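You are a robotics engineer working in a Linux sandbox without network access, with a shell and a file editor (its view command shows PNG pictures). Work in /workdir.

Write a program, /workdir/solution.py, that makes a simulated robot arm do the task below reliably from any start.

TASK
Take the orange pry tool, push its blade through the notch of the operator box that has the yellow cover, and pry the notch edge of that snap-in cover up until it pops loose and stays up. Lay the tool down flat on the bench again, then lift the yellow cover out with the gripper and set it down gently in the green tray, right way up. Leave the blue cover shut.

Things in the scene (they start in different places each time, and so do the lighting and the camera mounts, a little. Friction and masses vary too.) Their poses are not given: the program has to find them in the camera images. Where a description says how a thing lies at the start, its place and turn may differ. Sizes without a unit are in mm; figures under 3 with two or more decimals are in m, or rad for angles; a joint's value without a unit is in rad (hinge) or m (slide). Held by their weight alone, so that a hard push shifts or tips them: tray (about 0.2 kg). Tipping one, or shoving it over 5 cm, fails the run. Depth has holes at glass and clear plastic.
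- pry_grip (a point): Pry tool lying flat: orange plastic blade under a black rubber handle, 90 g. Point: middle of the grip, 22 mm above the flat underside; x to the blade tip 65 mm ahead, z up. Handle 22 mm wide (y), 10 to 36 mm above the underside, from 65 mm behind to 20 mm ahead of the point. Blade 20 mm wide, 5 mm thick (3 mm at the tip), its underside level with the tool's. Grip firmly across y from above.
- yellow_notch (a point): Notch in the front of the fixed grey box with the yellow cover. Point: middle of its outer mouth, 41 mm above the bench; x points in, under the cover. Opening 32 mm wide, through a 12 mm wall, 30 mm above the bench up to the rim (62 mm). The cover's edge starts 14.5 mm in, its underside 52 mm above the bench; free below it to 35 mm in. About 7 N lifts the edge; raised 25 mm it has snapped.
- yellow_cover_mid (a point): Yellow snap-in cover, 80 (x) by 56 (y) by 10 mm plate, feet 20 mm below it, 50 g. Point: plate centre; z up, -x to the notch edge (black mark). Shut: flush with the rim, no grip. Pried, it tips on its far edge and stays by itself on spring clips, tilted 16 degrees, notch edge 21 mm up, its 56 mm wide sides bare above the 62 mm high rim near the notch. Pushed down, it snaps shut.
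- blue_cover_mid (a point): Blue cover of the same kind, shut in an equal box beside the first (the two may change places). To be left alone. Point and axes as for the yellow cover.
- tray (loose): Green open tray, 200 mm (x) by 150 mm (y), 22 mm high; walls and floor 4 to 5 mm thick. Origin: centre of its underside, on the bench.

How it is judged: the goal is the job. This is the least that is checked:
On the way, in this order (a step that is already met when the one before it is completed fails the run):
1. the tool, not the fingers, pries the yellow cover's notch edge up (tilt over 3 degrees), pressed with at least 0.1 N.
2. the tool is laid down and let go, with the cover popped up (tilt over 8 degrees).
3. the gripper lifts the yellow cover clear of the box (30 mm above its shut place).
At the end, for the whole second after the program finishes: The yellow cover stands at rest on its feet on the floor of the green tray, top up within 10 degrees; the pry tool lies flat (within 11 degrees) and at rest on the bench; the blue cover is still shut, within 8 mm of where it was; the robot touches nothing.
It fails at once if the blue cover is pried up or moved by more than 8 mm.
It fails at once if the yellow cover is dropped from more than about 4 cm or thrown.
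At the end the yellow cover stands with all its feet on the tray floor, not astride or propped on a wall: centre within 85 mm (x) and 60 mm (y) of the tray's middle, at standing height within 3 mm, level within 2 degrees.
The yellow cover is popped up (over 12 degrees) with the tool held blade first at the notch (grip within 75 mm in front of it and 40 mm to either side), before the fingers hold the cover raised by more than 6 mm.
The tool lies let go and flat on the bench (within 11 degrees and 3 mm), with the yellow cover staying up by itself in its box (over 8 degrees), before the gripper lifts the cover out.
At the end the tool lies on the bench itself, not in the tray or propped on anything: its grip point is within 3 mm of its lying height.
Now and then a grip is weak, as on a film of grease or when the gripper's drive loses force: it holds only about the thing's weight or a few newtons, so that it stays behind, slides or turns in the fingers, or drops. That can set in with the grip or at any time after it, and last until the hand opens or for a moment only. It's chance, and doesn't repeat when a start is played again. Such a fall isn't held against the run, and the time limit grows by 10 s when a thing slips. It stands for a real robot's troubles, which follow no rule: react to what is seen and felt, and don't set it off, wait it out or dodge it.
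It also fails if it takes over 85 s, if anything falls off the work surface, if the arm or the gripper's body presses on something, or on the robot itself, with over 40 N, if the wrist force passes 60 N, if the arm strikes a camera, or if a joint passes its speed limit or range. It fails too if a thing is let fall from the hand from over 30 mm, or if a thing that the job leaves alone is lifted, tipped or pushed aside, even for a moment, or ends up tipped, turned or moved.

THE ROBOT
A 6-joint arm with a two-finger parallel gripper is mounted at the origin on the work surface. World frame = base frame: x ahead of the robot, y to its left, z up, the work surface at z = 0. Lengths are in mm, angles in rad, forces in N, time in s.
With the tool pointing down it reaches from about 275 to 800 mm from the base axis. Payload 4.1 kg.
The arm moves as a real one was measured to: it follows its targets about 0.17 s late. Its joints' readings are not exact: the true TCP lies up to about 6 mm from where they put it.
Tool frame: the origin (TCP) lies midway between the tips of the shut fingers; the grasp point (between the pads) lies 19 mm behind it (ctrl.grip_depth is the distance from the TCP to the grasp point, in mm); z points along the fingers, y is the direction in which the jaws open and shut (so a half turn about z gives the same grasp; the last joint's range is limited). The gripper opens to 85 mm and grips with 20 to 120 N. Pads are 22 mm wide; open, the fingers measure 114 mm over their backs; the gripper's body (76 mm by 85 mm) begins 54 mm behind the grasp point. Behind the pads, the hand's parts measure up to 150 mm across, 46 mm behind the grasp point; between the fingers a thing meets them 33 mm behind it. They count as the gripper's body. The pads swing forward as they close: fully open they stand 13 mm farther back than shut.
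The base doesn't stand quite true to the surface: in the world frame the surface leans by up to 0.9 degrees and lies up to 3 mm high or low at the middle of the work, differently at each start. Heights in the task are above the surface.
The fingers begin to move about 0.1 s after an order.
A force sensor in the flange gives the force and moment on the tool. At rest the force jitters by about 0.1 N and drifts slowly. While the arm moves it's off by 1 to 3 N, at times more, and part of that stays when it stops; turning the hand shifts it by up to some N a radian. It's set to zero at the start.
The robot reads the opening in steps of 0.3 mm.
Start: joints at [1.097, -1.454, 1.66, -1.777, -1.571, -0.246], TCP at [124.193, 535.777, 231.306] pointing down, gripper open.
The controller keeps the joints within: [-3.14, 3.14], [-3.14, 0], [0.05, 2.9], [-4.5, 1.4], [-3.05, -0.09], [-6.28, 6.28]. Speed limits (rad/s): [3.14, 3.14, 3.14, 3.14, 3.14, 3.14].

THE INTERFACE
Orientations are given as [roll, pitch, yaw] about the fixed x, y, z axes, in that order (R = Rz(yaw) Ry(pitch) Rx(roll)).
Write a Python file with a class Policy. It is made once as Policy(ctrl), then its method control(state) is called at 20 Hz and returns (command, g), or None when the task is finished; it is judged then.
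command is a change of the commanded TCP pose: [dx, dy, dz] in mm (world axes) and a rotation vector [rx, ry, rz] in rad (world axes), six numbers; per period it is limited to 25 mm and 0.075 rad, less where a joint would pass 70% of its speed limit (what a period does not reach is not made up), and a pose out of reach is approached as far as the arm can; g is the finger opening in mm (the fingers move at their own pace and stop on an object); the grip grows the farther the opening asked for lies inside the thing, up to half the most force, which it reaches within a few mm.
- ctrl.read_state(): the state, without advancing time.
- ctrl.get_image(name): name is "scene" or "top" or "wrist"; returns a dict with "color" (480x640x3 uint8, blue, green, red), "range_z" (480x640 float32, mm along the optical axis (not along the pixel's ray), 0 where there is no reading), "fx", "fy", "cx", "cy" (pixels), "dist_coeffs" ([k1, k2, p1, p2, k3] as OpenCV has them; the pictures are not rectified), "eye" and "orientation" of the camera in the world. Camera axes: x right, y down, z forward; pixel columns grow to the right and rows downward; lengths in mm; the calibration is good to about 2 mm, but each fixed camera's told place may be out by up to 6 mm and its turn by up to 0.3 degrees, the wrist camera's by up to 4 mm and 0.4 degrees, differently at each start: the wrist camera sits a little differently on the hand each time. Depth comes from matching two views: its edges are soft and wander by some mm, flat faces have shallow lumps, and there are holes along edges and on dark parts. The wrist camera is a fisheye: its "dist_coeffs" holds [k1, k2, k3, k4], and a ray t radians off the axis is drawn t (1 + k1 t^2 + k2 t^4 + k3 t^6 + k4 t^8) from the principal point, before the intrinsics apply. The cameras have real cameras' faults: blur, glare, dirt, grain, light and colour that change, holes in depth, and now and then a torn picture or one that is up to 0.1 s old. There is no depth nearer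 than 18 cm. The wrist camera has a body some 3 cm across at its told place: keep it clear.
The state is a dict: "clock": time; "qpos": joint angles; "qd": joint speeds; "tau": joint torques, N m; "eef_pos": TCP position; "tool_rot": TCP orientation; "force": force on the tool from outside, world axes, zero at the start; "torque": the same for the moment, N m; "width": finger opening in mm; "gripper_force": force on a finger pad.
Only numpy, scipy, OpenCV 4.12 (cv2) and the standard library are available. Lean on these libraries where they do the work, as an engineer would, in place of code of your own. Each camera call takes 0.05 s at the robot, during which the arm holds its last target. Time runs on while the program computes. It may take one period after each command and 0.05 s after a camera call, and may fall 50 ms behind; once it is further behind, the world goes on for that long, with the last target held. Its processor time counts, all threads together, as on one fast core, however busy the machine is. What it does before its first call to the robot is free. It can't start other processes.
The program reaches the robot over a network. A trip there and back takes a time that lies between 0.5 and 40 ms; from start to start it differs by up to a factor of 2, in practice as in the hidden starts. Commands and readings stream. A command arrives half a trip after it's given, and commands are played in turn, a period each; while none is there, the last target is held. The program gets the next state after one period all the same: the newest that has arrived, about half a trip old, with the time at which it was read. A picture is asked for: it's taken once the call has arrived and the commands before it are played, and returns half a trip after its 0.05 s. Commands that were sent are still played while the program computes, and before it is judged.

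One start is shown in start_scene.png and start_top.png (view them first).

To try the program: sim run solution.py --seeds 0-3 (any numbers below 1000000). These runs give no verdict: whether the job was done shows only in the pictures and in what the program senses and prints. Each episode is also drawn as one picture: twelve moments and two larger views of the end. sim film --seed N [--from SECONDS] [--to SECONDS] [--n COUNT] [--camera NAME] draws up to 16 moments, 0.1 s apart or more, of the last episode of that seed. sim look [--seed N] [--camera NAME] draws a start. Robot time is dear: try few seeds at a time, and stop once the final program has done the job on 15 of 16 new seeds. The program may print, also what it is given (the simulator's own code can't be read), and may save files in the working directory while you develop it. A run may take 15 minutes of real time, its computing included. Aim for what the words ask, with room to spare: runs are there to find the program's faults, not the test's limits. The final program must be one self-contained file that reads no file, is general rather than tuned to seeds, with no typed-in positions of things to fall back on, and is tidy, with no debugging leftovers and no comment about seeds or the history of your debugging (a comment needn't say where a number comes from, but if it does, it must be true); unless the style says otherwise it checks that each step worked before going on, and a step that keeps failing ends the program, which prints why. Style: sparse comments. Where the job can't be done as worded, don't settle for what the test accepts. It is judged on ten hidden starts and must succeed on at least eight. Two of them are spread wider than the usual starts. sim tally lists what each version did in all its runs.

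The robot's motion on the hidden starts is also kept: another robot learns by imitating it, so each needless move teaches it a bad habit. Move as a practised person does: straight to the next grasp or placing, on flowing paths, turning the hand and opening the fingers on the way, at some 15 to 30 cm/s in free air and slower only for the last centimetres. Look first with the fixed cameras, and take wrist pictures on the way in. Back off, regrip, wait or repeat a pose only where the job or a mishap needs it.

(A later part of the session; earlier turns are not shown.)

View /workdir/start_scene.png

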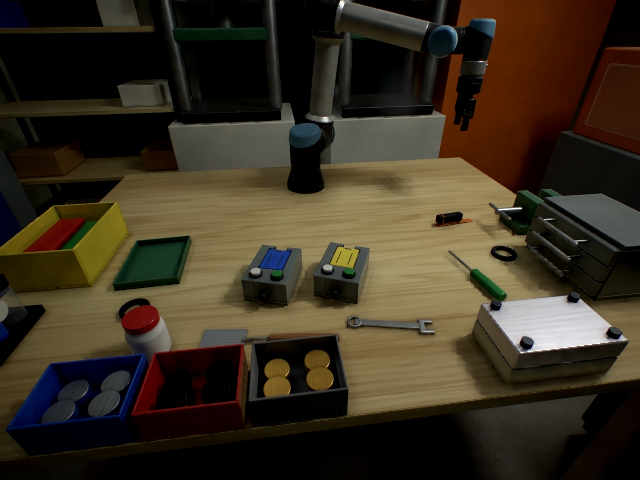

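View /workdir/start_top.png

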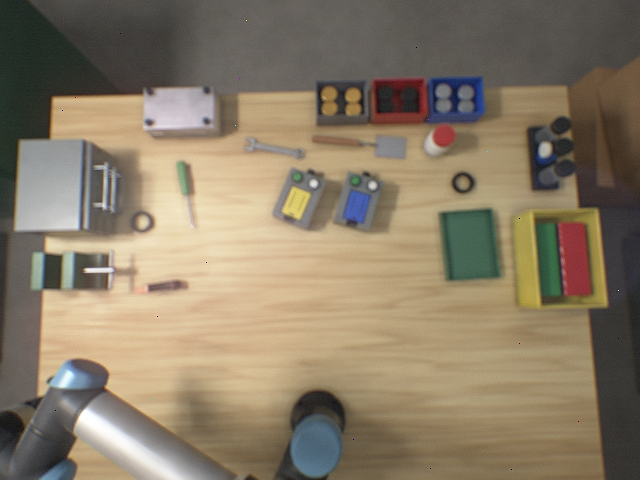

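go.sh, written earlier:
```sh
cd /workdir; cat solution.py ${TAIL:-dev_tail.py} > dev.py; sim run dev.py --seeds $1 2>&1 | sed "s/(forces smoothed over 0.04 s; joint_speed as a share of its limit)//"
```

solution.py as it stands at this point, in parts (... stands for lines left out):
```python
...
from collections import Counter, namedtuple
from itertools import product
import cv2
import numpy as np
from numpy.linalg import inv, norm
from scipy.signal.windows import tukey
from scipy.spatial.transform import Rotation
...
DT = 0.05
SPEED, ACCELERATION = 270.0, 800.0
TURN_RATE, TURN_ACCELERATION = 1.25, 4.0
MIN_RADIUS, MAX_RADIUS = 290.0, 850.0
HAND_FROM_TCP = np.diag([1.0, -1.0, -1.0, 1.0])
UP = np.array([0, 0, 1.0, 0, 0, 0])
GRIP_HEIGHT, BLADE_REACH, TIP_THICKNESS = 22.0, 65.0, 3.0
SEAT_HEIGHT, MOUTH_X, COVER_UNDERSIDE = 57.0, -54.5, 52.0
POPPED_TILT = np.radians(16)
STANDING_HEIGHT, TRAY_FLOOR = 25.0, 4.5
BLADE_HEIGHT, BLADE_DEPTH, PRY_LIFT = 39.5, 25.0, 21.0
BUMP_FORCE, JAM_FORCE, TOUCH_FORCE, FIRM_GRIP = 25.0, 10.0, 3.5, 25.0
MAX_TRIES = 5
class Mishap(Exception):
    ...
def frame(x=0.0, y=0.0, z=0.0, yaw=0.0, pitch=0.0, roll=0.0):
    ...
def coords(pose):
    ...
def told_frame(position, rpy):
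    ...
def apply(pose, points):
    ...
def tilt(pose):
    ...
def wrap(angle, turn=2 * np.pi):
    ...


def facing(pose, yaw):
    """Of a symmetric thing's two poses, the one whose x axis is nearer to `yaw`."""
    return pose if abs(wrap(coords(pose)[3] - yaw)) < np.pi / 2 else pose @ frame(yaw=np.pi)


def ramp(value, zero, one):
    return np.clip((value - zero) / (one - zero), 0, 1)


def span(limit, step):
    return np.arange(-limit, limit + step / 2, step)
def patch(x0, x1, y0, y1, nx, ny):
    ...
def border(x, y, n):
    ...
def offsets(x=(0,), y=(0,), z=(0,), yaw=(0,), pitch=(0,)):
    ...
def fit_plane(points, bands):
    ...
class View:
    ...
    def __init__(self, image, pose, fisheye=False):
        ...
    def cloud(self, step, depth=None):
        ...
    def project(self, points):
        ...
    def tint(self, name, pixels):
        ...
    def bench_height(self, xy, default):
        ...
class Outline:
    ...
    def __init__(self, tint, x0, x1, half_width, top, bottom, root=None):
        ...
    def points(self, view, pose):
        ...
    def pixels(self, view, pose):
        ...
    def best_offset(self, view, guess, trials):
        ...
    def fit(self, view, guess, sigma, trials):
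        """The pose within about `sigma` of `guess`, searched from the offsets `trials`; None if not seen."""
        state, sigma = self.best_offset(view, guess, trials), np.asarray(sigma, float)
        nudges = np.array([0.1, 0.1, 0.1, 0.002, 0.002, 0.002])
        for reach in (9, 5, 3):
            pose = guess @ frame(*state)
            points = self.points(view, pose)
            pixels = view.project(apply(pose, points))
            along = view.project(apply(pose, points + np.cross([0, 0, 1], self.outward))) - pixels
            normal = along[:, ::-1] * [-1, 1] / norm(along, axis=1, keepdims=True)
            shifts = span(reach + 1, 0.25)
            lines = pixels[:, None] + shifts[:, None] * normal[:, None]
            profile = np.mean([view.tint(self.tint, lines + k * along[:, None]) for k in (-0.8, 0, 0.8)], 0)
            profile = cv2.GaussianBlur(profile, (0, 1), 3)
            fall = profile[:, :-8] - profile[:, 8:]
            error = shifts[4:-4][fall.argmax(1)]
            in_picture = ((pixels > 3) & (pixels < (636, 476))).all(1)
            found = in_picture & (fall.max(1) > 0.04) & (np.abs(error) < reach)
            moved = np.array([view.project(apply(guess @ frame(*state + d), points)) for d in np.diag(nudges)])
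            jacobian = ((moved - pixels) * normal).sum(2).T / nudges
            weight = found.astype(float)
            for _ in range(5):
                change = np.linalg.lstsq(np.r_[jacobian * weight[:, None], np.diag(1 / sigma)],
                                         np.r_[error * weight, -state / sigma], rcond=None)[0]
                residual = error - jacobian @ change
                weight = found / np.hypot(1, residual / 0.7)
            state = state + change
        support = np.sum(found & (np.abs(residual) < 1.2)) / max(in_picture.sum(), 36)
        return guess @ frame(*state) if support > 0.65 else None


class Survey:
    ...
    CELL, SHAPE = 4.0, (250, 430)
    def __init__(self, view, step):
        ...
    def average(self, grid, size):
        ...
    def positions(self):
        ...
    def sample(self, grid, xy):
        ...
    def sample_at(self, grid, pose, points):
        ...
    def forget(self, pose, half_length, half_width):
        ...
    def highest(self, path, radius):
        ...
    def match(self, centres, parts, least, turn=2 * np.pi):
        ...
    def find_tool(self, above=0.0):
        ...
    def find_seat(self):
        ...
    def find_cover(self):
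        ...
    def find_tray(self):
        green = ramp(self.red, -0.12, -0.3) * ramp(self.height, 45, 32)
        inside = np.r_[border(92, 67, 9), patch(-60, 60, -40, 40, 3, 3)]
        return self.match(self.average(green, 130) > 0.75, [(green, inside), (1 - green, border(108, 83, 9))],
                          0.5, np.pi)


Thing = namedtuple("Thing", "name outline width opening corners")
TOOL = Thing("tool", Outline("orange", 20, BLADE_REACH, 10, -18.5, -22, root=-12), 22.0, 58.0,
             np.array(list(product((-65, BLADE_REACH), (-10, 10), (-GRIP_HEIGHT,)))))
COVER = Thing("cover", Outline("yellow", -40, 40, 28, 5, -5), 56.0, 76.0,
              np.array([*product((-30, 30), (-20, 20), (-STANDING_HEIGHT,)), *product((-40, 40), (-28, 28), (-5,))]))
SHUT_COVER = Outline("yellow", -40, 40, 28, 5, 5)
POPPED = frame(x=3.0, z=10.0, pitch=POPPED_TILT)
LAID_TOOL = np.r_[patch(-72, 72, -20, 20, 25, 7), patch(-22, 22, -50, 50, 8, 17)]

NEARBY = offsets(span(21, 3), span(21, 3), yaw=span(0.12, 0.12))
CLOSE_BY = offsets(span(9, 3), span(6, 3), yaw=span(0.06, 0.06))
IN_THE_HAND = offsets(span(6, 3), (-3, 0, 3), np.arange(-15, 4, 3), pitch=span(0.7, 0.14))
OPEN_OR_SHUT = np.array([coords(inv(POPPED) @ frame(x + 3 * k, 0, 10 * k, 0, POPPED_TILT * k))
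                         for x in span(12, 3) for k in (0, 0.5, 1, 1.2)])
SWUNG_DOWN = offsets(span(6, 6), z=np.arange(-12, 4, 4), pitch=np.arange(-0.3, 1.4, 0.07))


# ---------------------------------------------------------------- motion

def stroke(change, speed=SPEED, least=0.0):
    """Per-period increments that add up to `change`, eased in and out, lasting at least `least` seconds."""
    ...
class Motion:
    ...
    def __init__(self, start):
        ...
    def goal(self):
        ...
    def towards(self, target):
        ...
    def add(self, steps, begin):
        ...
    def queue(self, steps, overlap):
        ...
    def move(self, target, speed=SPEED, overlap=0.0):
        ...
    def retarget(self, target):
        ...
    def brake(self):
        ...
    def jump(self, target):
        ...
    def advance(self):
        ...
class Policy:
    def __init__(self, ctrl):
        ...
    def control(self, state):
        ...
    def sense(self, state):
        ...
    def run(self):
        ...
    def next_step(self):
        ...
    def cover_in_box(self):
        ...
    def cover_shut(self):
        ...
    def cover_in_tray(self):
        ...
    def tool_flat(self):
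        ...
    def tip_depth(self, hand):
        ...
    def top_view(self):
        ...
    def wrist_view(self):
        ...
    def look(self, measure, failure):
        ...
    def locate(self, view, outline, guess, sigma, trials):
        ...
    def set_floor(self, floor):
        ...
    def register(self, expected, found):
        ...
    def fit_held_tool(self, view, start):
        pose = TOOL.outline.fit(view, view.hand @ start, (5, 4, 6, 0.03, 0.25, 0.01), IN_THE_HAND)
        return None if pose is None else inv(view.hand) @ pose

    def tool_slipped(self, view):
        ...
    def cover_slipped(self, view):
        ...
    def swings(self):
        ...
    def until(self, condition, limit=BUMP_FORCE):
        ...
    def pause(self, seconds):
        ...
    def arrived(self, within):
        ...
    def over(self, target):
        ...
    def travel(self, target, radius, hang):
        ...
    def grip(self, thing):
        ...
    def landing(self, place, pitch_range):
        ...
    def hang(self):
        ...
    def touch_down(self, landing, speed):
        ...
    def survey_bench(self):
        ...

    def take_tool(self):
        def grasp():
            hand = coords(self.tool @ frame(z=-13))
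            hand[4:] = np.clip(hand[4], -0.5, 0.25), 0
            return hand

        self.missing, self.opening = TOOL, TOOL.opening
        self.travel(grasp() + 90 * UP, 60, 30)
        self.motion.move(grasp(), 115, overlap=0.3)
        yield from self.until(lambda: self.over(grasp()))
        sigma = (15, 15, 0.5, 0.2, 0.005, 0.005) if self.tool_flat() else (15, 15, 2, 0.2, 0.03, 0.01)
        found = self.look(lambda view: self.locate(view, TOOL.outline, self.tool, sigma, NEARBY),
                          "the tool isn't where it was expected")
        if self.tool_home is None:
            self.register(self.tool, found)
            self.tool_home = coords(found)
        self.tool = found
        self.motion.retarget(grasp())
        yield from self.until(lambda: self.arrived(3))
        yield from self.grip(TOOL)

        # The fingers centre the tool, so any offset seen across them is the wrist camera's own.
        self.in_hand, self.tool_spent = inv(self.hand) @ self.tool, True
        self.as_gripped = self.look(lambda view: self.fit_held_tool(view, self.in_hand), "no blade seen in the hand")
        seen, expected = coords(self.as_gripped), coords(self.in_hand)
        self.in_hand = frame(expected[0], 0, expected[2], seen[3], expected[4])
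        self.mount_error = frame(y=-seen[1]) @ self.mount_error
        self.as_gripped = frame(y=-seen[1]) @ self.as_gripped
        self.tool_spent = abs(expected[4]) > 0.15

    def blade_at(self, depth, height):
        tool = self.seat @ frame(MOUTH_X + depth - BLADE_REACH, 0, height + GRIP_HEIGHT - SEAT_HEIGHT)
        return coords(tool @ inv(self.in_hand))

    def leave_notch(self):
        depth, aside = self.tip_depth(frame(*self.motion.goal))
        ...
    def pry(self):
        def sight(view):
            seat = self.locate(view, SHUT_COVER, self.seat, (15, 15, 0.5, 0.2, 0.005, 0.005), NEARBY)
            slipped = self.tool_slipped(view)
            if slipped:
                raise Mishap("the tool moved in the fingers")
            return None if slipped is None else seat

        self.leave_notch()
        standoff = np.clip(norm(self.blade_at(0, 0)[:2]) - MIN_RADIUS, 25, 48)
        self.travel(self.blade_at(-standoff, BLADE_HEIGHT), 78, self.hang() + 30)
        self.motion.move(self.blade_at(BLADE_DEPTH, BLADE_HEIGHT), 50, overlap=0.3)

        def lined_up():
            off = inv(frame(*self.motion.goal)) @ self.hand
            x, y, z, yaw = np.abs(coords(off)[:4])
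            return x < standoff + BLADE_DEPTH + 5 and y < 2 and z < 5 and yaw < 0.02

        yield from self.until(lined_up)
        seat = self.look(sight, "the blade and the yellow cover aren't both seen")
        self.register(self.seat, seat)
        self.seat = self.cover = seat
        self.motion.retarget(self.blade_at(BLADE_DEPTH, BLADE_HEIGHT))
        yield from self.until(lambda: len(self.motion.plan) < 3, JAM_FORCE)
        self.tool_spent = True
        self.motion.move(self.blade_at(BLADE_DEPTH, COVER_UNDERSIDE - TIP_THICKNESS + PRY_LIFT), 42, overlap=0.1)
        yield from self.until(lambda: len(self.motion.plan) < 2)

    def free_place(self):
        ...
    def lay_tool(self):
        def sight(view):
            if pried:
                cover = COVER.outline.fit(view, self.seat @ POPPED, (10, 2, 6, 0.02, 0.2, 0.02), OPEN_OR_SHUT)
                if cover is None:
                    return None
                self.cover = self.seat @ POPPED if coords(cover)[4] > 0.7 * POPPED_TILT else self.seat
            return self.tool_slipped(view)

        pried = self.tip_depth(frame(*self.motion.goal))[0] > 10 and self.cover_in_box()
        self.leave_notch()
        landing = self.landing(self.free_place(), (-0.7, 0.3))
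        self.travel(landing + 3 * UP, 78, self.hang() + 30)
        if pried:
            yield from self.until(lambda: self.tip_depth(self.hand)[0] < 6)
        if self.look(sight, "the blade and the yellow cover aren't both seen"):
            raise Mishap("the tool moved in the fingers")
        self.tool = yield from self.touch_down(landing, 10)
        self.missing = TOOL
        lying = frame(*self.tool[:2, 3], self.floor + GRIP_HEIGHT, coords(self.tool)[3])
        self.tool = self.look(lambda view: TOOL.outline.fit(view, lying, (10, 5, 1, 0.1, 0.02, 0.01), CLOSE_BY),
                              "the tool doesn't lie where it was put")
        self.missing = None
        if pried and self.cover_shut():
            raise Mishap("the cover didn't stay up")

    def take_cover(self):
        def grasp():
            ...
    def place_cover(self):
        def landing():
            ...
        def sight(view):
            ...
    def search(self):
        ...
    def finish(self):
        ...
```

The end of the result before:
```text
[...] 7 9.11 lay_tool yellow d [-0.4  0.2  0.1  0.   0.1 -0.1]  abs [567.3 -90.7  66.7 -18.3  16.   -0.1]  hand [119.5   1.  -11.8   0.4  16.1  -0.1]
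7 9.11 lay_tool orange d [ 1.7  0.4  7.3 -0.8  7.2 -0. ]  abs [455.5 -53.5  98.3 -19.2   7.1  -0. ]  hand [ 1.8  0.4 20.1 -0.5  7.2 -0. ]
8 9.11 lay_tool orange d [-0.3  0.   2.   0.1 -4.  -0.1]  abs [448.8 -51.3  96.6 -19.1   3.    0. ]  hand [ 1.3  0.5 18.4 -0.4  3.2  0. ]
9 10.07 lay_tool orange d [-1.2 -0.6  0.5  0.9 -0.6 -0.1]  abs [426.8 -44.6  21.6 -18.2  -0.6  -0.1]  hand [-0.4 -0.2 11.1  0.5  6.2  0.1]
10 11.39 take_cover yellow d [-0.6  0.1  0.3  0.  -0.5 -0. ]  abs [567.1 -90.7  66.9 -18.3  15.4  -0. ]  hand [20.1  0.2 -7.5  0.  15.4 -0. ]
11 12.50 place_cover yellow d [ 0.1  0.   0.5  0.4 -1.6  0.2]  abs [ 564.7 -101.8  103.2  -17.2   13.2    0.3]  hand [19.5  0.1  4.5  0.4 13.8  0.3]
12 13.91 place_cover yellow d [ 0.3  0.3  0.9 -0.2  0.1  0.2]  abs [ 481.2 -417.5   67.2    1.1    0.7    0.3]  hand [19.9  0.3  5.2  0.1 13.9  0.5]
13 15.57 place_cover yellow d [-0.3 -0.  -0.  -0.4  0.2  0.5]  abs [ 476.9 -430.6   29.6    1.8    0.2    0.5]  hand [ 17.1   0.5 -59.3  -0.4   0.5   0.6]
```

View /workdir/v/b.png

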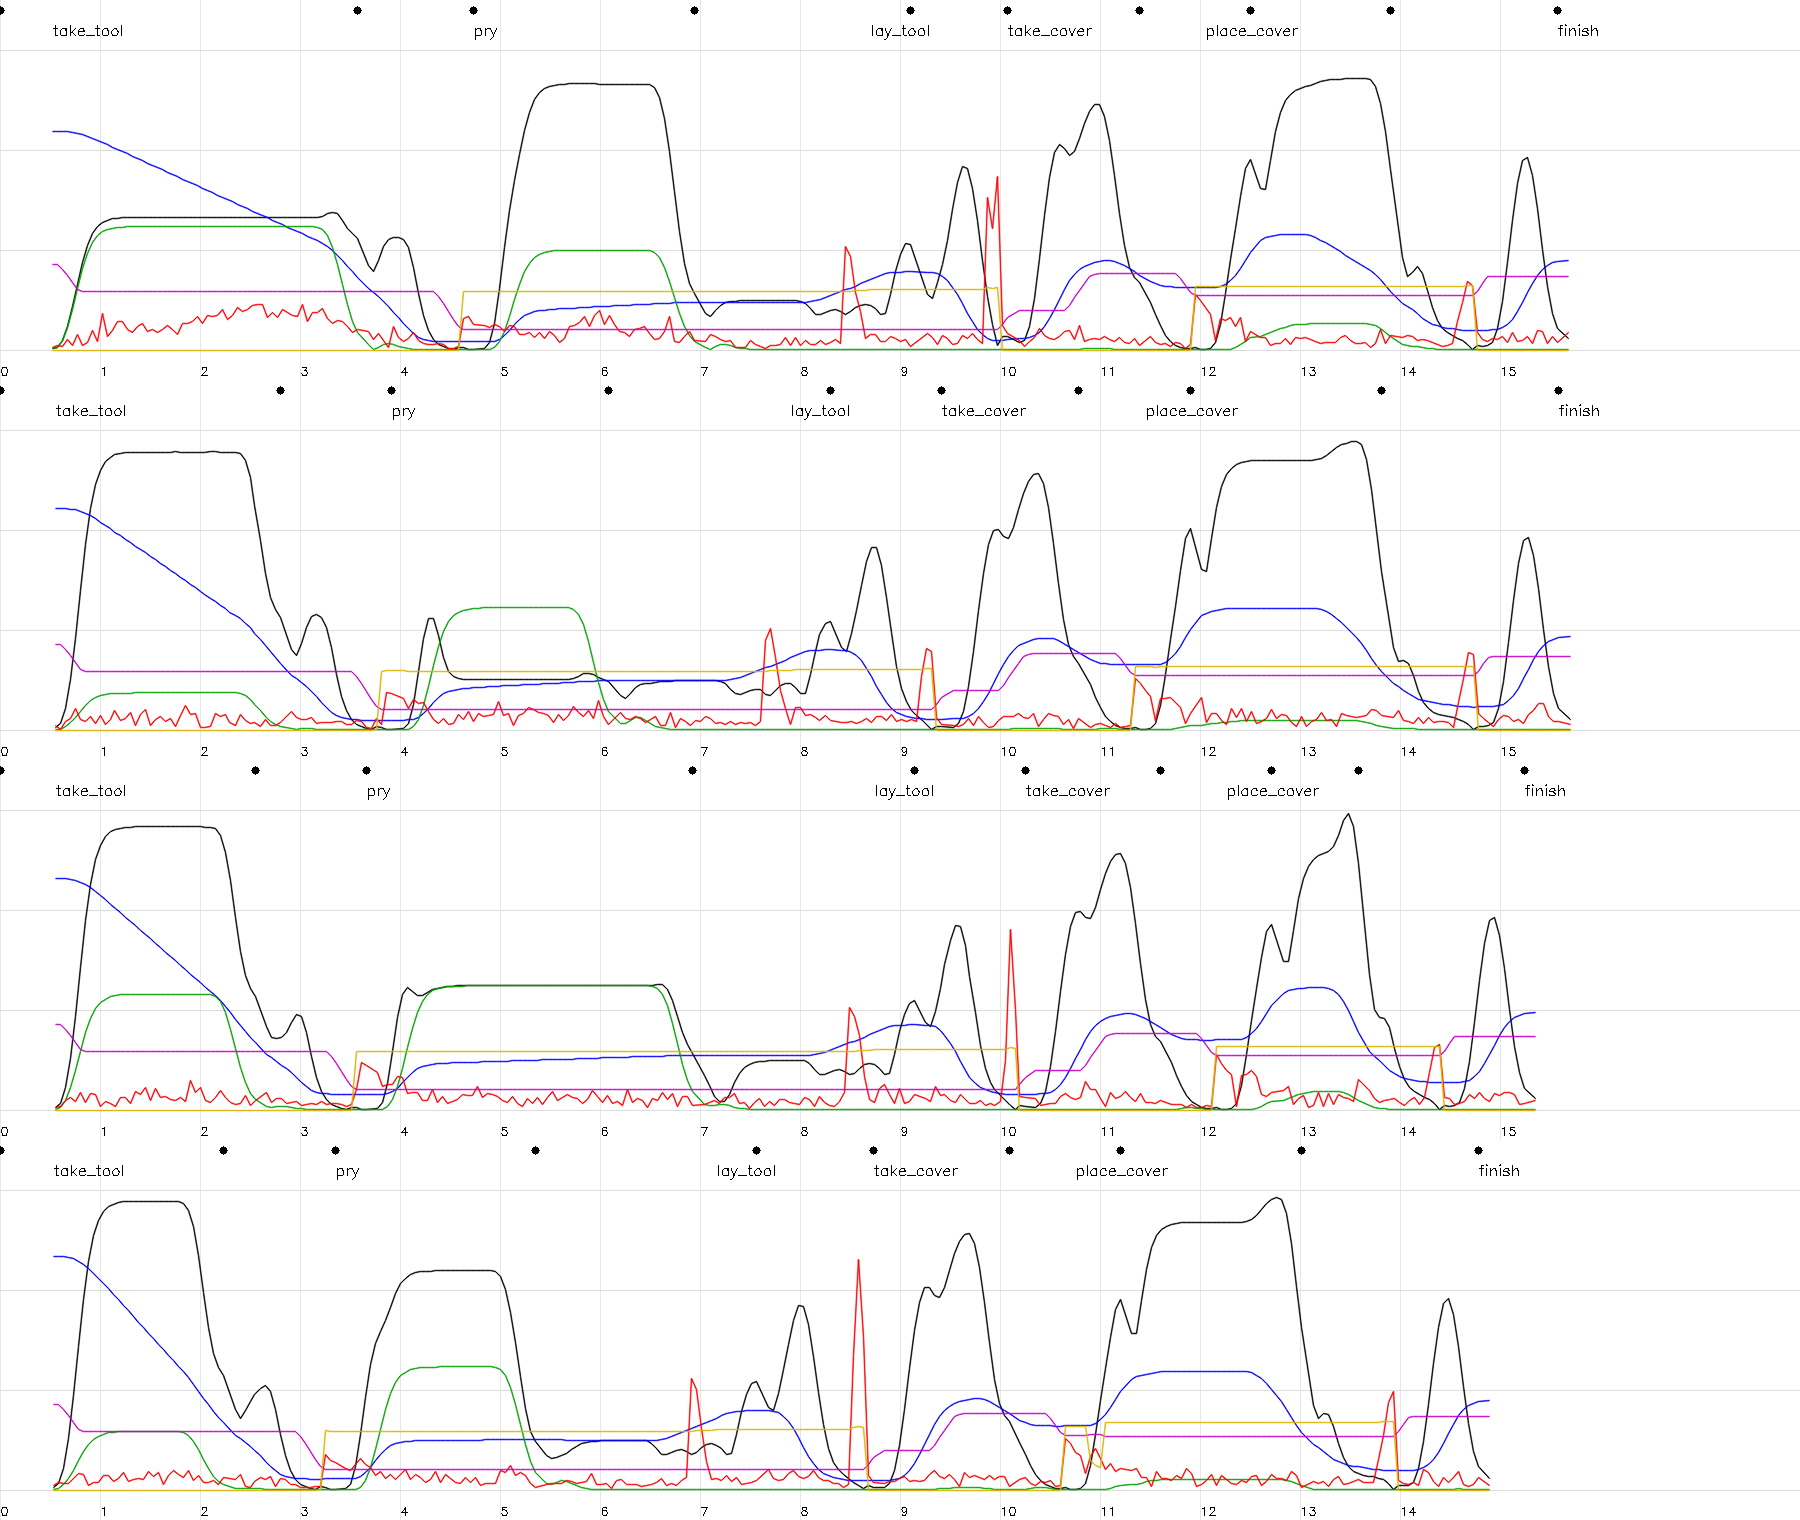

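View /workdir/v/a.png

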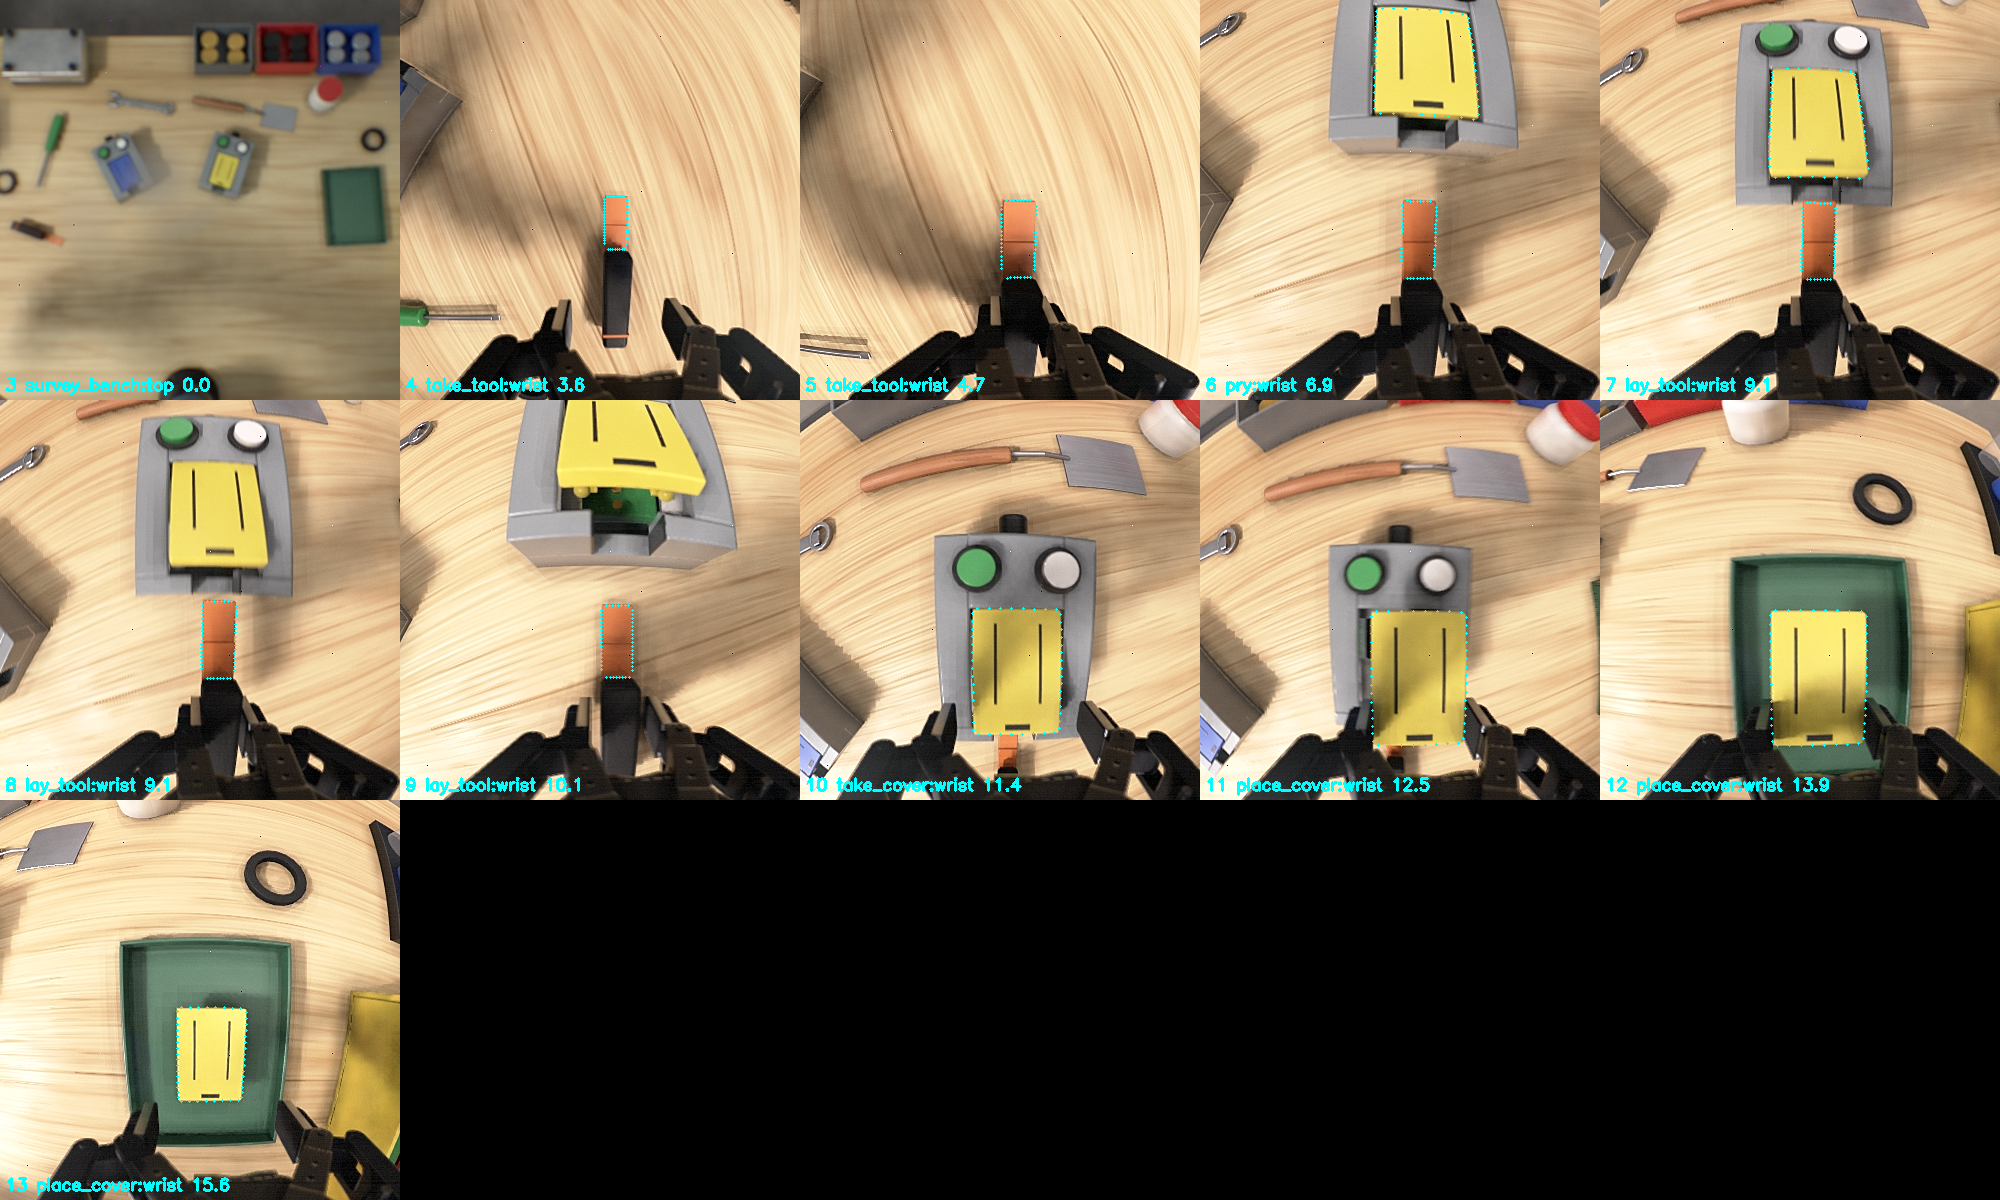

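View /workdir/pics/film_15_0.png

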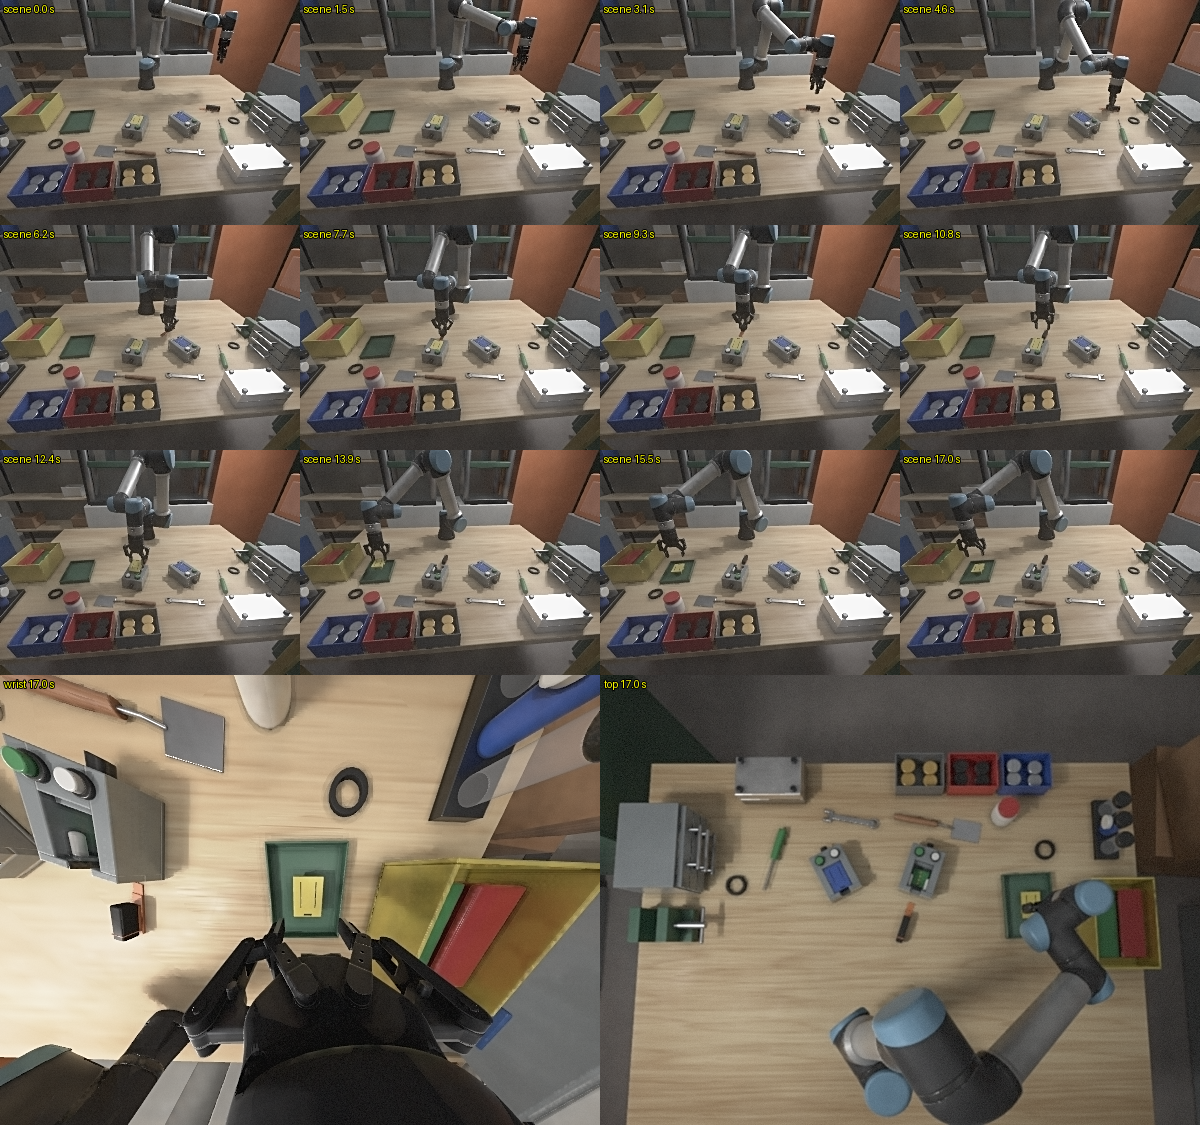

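```bash
cd /workdir; python3 - <<'E'
s=open('solution.py').read()
old=s[s.index("            jacobian = ((moved - pixels)"):s.index("        support = np.sum(")]
new='''            # The last unknown is how far blur shifts every edge outward, in pixels.
            jacobian = np.c_[((moved - pixels) * normal).sum(2).T / nudges, np.ones(len(pixels))]
            weight = found.astype(float)
            for _ in range(5):
                change = np.linalg.lstsq(np.r_[jacobian * weight[:, None], np.diag(1 / np.r_[sigma, 0.7])],
                                         np.r_[error * weight, -state / sigma, 0], rcond=None)[0]
                residual = error - jacobian @ change
                weight = found / np.hypot(1, residual / 0.7)
            state = state + change[:6]
'''
s=s.replace(old,new)
open('solution.py','w').write(s)
E
cat > t4.py <<'E'
from solution import *
import pickle,sys,glob
np.set_printoptions(precision=1,suppress=True,linewidth=200)
deg=np.array([1,1,1,57.3,57.3,57.3])
for d in sorted(glob.glob('logs/r*')):
    log,ev,bench=pickle.load(open(d+'/log.pkl','rb')); pics=[p for f in sorted(glob.glob(d+'/p*')) for p in pickle.load(open(f,'rb'))]
    ref=None; print(d)
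    for i,tint,shut,pose,hand,guess,sigma,trials,r in ev:
        v=View(pics[i][1],pose,True)
        if tint=='orange' and sigma[4]==0.25:
            if ref is None:
                ref=inv(hand)@TOOL.outline.fit(v,guess,(5,4,0.3,.03,.005,.005),CLOSE_BY); print(' ref',coords(ref)*deg); ref[1,3]=0; continue
            T=TOOL.outline.fit(v,hand@ref,(0.7,1,5,.02,.25,.01),IN_THE_HAND)
            print('  tool',coords(inv(hand@ref)@T)*deg,norm(TOOL.outline.pixels(v,T)-TOOL.outline.pixels(v,hand@ref),axis=1).max().round(1))
        elif tint=='yellow':
            O=SHUT_COVER if shut else COVER.outline
            T=O.fit(v,guess,sigma,trials if not np.isscalar(trials) else NEARBY); print('     ',pics[i][0],coords(T)*deg,coords(inv(hand)@T)*deg)
E
python3 t4.py
```

```text
logs/r1799215528_10647
 ref [ 0.   3.1 12.8  0.6 -0.1  0. ]
      pry:wrist [672.4 126.8  58.5   0.6  -0.2  -0. ] [153.4   1.7   9.4  -1.9  -0.2  -0. ]
  tool [ 0.2  0.1  2.6  0.1 -2.1 -0. ] 1.3
      lay_tool:wrist [675.  127.3  67.7   0.7  16.3  -0.4] [119.3   1.8 -12.7   0.7  16.5  -0.3]
  tool [ 0.2  0.1  2.9  0.2 -3.2 -0. ] 1.9
      take_cover:wrist [674.9 127.3  68.4   0.9  15.1   0. ] [20.2  0.6 -8.4  0.3 15.1  0. ]
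      place_cover:wrist [672.3 115.7 106.3   1.4  12.7   0. ] [19.8  0.1  4.1  0.3 13.1  0. ]
      place_cover:wrist [ 548.2 -333.5   66.3   10.4    0.4    0.3] [20.1  0.3  4.6  0.1 13.3  0.3]
      place_cover:wrist [ 545.3 -341.7   32.8   10.6   -0.4   -0.4] [ 17.4   0.7 -59.6  -0.2  -0.   -0.4]
logs/r1799215528_10648
 ref [-0.  -1.1 12.8  0.5 -0.1 -0. ]
      pry:wrist [564.9 -90.2  56.1 -18.3  -0.2   0. ] [153.4  -2.8   8.7  -0.1  -0.2   0. ]
  tool [ 0.1  0.3  4.5 -0.2 -2.3  0. ] 2.4
      lay_tool:wrist [567.4 -90.8  66.2 -18.3  15.9  -0.1] [119.7   1.  -12.3   0.4  16.   -0.1]
  tool [ 0.1  0.3  5.3  0.  -2.9  0. ] 2.8
  tool [ 0.1  0.3  5.2 -0.  -2.9  0. ] 2.8
      take_cover:wrist [567.  -90.7  66.7 -18.3  15.3  -0. ] [20.   0.2 -7.7  0.1 15.4 -0. ]
      place_cover:wrist [ 565.1 -101.8  104.1  -17.2   13.1    0.2] [19.8  0.2  5.4  0.4 13.7  0.2]
      place_cover:wrist [ 481.3 -417.4   68.1    1.2    0.3    0.3] [20.2  0.4  6.1  0.2 13.5  0.5]
      place_cover:wrist [ 477.1 -430.6   30.2    1.7    0.6    0.5] [ 17.3   0.5 -58.7  -0.5   0.9   0.5]
logs/r1799215528_10651
 ref [-0.  -0.2 12.9  0.3 -0.1 -0. ]
      pry:wrist [ 630.1 -152.8   63.3  -12.4   -0.1    0. ] [145.4  -6.7   8.7  -1.6  -0.2   0. ]
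  tool [ 0.1  0.1  3.7  0.  -2.3 -0. ] 1.8
      lay_tool:wrist [ 632.7 -153.    72.5  -12.3   16.5   -0.4] [119.7   0.1 -12.9  -0.   16.5  -0.4]
  tool [ 0.2  0.2  3.7 -0.  -2.7 -0. ] 1.9
      take_cover:wrist [ 632.9 -152.4   72.9  -12.1   15.1   -0. ] [20.6  1.  -8.6  0.3 15.1 -0. ]
      place_cover:wrist [ 627.6 -161.5  110.   -11.5   13.1    0.1] [19.4  0.3  4.2  0.1 13.9  0.1]
      place_cover:wrist [ 533.2 -315.8   84.5   -3.8   -0.6    0.6] [19.7  0.2  4.6  0.1 12.5  0.6]
      place_cover:wrist [ 524.7 -326.6   35.1   -4.2   -0.2    0.2] [ 16.3  -0.1 -61.4  -0.9   0.2   0.2]
logs/r1799215528_10652
 ref [-0.   0.1 12.8  0.7 -0.   0. ]
      pry:wrist [617.  140.   57.3  19.7  -0.1   0. ] [152.1  -2.6   7.   -1.2  -0.1   0. ]
  tool [ 0.2  0.4  5.1  0.2 -3.4  0. ] 2.4
      lay_tool:wrist [620.8 141.7  65.3  19.6  18.7  -0.3] [121.1   1.8 -14.5   0.6  18.8  -0.3]
  tool [ 0.3  0.5  6.   0.5 -5.6 -0. ] 3.0
      take_cover:wrist [618.3 141.1  68.1  20.1  15.3   0.2] [19.6  0.7 -7.5  0.4 15.3  0.2]
      place_cover:wrist [612.7 130.5 102.1  20.   18.    0.6] [18.8  0.6  2.5  0.2 18.4  0.6]
      place_cover:wrist [ 425.9 -269.3   64.8    9.6   -0.6    0. ] [18.7  0.5  2.3  0.1 18.   0.6]
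      place_cover:wrist [ 421.8 -276.5   28.7    9.1   -0.2    0.1] [ 16.    1.  -59.9  -0.6   0.3   0.2]
```

```bash
cd /workdir; python3 - <<'E'
s=open('solution.py').read()
def rep(a,b):
    global s
    assert s.count(a)==1,(a,s.count(a)); s=s.replace(a,b)
rep('Outline("orange", 20, BLADE_REACH','Outline("orange", 18.8, BLADE_REACH')
rep("POPPED = frame(x=3.0, z=10.0, pitch=POPPED_TILT)\n","")
rep('''def ramp(value''','''def tipped(angle):
    """The cover, tipped up on its far edge, relative to its shut place."""
    return frame(36, 0, -5, pitch=angle) @ frame(-36, 0, 5)


def ramp(value''')
a=s.index("OPEN_OR_SHUT ="); b=s.index("SWUNG_DOWN =")
s=s[:a]+'''OPEN_OR_SHUT = np.array([coords(inv(tipped(POPPED_TILT)) @ frame(x) @ tipped(angle))
                         for x in span(12, 3) for angle in np.arange(0, 0.4, 0.07)])
'''+s[b:]
rep('''COVER.outline.fit(view, self.seat @ POPPED, (10, 2, 6, 0.02, 0.2, 0.02), OPEN_OR_SHUT)''','''COVER.outline.fit(view, self.seat @ tipped(POPPED_TILT), (10, 2, 6, 0.02, 0.2, 0.02),
                                          OPEN_OR_SHUT)''')
rep("self.cover = self.seat @ POPPED if coords(cover)[4] > 0.7 * POPPED_TILT else self.seat","self.cover = self.seat @ tipped(max(coords(cover)[4], 0))")
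rep("IN_THE_HAND = offsets(span(6, 3), (-3, 0, 3), np.arange(-15, 4, 3), pitch=span(0.7, 0.14))","IN_THE_HAND = offsets(span(4, 4), z=np.arange(-15, 7, 3), pitch=span(0.7, 0.07))")
rep("(5, 4, 6, 0.03, 0.25, 0.01), IN_THE_HAND)","(1, 1, 5, 0.02, 0.25, 0.01), IN_THE_HAND)")
a=s.index("        # The fingers centre the tool"); b=s.index("    def blade_at")
s=s[:a]+'''        self.in_hand, self.tool_spent = inv(self.hand) @ self.tool, True
        self.in_hand, self.as_gripped = self.look(sight, "the blade isn't seen in the hand")
        # The fingers centre the tool, so any offset seen across them is the wrist camera's own.
        centring = frame(y=-self.in_hand[1, 3])
        self.mount_error, self.in_hand, self.as_gripped = (
            centring @ pose for pose in (self.mount_error, self.in_hand, self.as_gripped))
        self.tool_spent = tilt(self.in_hand) > 0.15

'''+s[b:]
rep('''        self.missing, self.opening = TOOL, TOOL.opening
        self.travel(grasp() + 90 * UP, 60, 30)''','''        def sight(view):
            pose = TOOL.outline.fit(view, view.hand @ self.in_hand, (5, 4, 0.3, 0.03, 0.005, 0.005), CLOSE_BY)
            free = None if pose is None else self.fit_held_tool(view, inv(view.hand) @ pose)
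            return None if free is None else (inv(view.hand) @ pose, free)

        self.missing, self.opening = TOOL, TOOL.opening
        self.travel(grasp() + 105 * UP, 60, 30)''')
rep("self.motion.move(grasp(), 115, overlap=0.3)","self.motion.move(grasp(), 125, overlap=0.3)")
rep("self.tip_depth(self.hand)[0] < 6)","self.tip_depth(self.hand)[0] < -3)")
rep("self.travel(landing + 3 * UP, 78","self.travel(landing + 4.5 * UP, 78")
open('solution.py','w').write(s)
E
python3 t4.py | grep -v wrist; rm -r logs/r*; bash go.sh 4-11
```

```text
logs/r1799215528_10647
 ref [ 0.5  3.2 12.7  0.5 -0.   0. ]
  tool [ 0.1 -0.1 -0.3 -0.1  0.1 -0. ] 0.4
  tool [ 0.2 -0.  -0.  -0.  -0.7 -0. ] 0.7
logs/r1799215528_10648
 ref [ 0.4 -1.  12.8  0.4 -0.1 -0. ]
  tool [ 0.1 -0.   1.4 -0.3 -0.2  0. ] 1.0
  tool [ 0.1  0.   2.2 -0.2 -0.6 -0. ] 1.3
  tool [ 0.1  0.   2.3 -0.2 -0.7 -0. ] 1.3
logs/r1799215528_10651
 ref [ 0.4 -0.1 12.8  0.2 -0.  -0. ]
  tool [ 0.1 -0.1  0.9 -0.1  0.  -0. ] 0.6
  tool [ 0.2 -0.1  1.  -0.1 -0.4 -0. ] 0.7
logs/r1799215528_10652
 ref [ 0.5  0.1 12.8  0.6 -0.   0. ]
  tool [ 0.2  0.2  2.5  0.  -1.2 -0. ] 1.1
  tool [ 0.2  0.2  3.2  0.3 -3.1 -0. ] 1.9
seed 4: ran (15.33 s, 0.38 s of it while the program computed)
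  peaks : {'wrist_N': 10.86, 'joint_speed': 0.54}
  printed:
    0.0 survey_bench; 0.0 take_tool; 3.5 pry; 8.9 lay_tool; 10.6 s, lay_tool: the cover didn't stay up
    10.6 take_tool; 12.8 pry; 13.3 s, pry: the blade and the yellow cover aren't both seen
    13.3 pry; 13.3 s, pry: the blade and the yellow cover aren't both seen
    13.3 pry; 13.3 s, pry: the blade and the yellow cover aren't both seen
    13.3 pry; 13.3 s, pry: the blade and the yellow cover aren't both seen
    13.3 pry; Giving up: pry keeps failing (the blade and the yellow cover aren't both seen).
    tool0 [400. 394.] log /workdir/logs/r1799215653_16124 mount y -0.4
seed 5: ran (17.42 s, 0.32 s of it while the program computed)
  peaks : {'wrist_N': 20.0, 'joint_speed': 0.47}
  printed:
    0.0 survey_bench; 0.0 take_tool; 3.8 pry; 8.5 lay_tool; 9.0 s, lay_tool: the tool moved in the fingers
    9.0 lay_tool; 10.3 take_cover; 12.4 place_cover; 16.0 finish; The cover stands in the tray and the tool lies on the bench.
    tool0 [371. 208.] log /workdir/logs/r1799215653_16127 mount y 0.3
seed 6: ran (17.39 s, 0.3 s of it while the program computed)
  peaks : {'wrist_N': 21.92, 'joint_speed': 0.53}
  printed:
    0.0 survey_bench; 0.0 take_tool; 3.6 pry; 8.6 lay_tool; 10.3 take_cover; 12.4 place_cover; 16.0 finish; The cover stands in the tray and the tool lies on the bench.
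    tool0 [463. 410.] log /workdir/logs/r1799215653_16128 mount y 0.8
seed 7: ran (16.99 s, 0.21 s of it while the program computed)
  peaks : {'wrist_N': 15.62, 'joint_speed': 0.55}
  printed:
    0.0 survey_bench; 0.0 take_tool; 4.0 pry; 7.3 lay_tool; 9.0 take_cover; 11.0 place_cover; 15.6 finish; The cover stands in the tray and the tool lies on the bench.
    tool0 [460. 411.] log /workdir/logs/r1799215653_16129 mount y -1.7
seed 8: ran (20.63 s, 0.29 s of it while the program computed)
  peaks : {'wrist_N': 18.38, 'joint_speed': 0.41}
  printed:
    0.0 survey_bench; 0.0 take_tool; 3.5 pry; 5.9 s, pry: the tool moved in the fingers
    5.9 lay_tool; 7.0 take_tool; 9.1 pry; 11.6 lay_tool; 13.3 take_cover; 15.3 place_cover; 19.2 finish; The cover stands in the tray and the tool lies on the bench.
    tool0 [412. 317.] log /workdir/logs/r1799215685_19453 mount y -1.8
seed 9: stopped at 8.03 s: the force at the wrist passed 60 N (8.03 s, 0.26 s of it while the program computed)
  peaks : {'wrist_N': 67.12, 'joint_speed': 0.48}
  printed:
    0.0 survey_bench; 0.0 take_tool; 5.0 pry; 
seed 10: ran (15.53 s, 0.29 s of it while the program computed)
  peaks : {'wrist_N': 14.09, 'joint_speed': 0.37}
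  printed:
    0.0 survey_bench; 0.0 take_tool; 3.9 pry; 7.7 lay_tool; 9.0 take_cover; 11.0 place_cover; 14.1 finish; The cover stands in the tray and the tool lies on the bench.
    tool0 [470. 252.] log /workdir/logs/r1799215691_20174 mount y -3.1
seed 11: ran (18.08 s, 0.29 s of it while the program computed)
  peaks : {'wrist_N': 9.67, 'joint_speed': 0.57}
  printed:
    0.0 survey_bench; 0.0 take_tool; 3.9 pry; 9.4 lay_tool; 11.1 take_cover; 13.1 place_cover; 16.7 finish; The cover stands in the tray and the tool lies on the bench.
    tool0 [487. 229.] log /workdir/logs/r1799215695_20773 mount y 0.7
seed 4 drawn, picture: /workdir/pics/film_23_4.png
seed 5 drawn, picture: /workdir/pics/film_23_5.png
seed 6 drawn, picture: /workdir/pics/film_23_6.png
seed 7 drawn, picture: /workdir/pics/film_23_7.png
seed 8 drawn, picture: /workdir/pics/film_23_8.png
seed 9 drawn, picture: /workdir/pics/film_23_9.png
seed 10 drawn, picture: /workdir/pics/film_23_10.png
seed 11 drawn, picture: /workdir/pics/film_23_11.png
8 run
```

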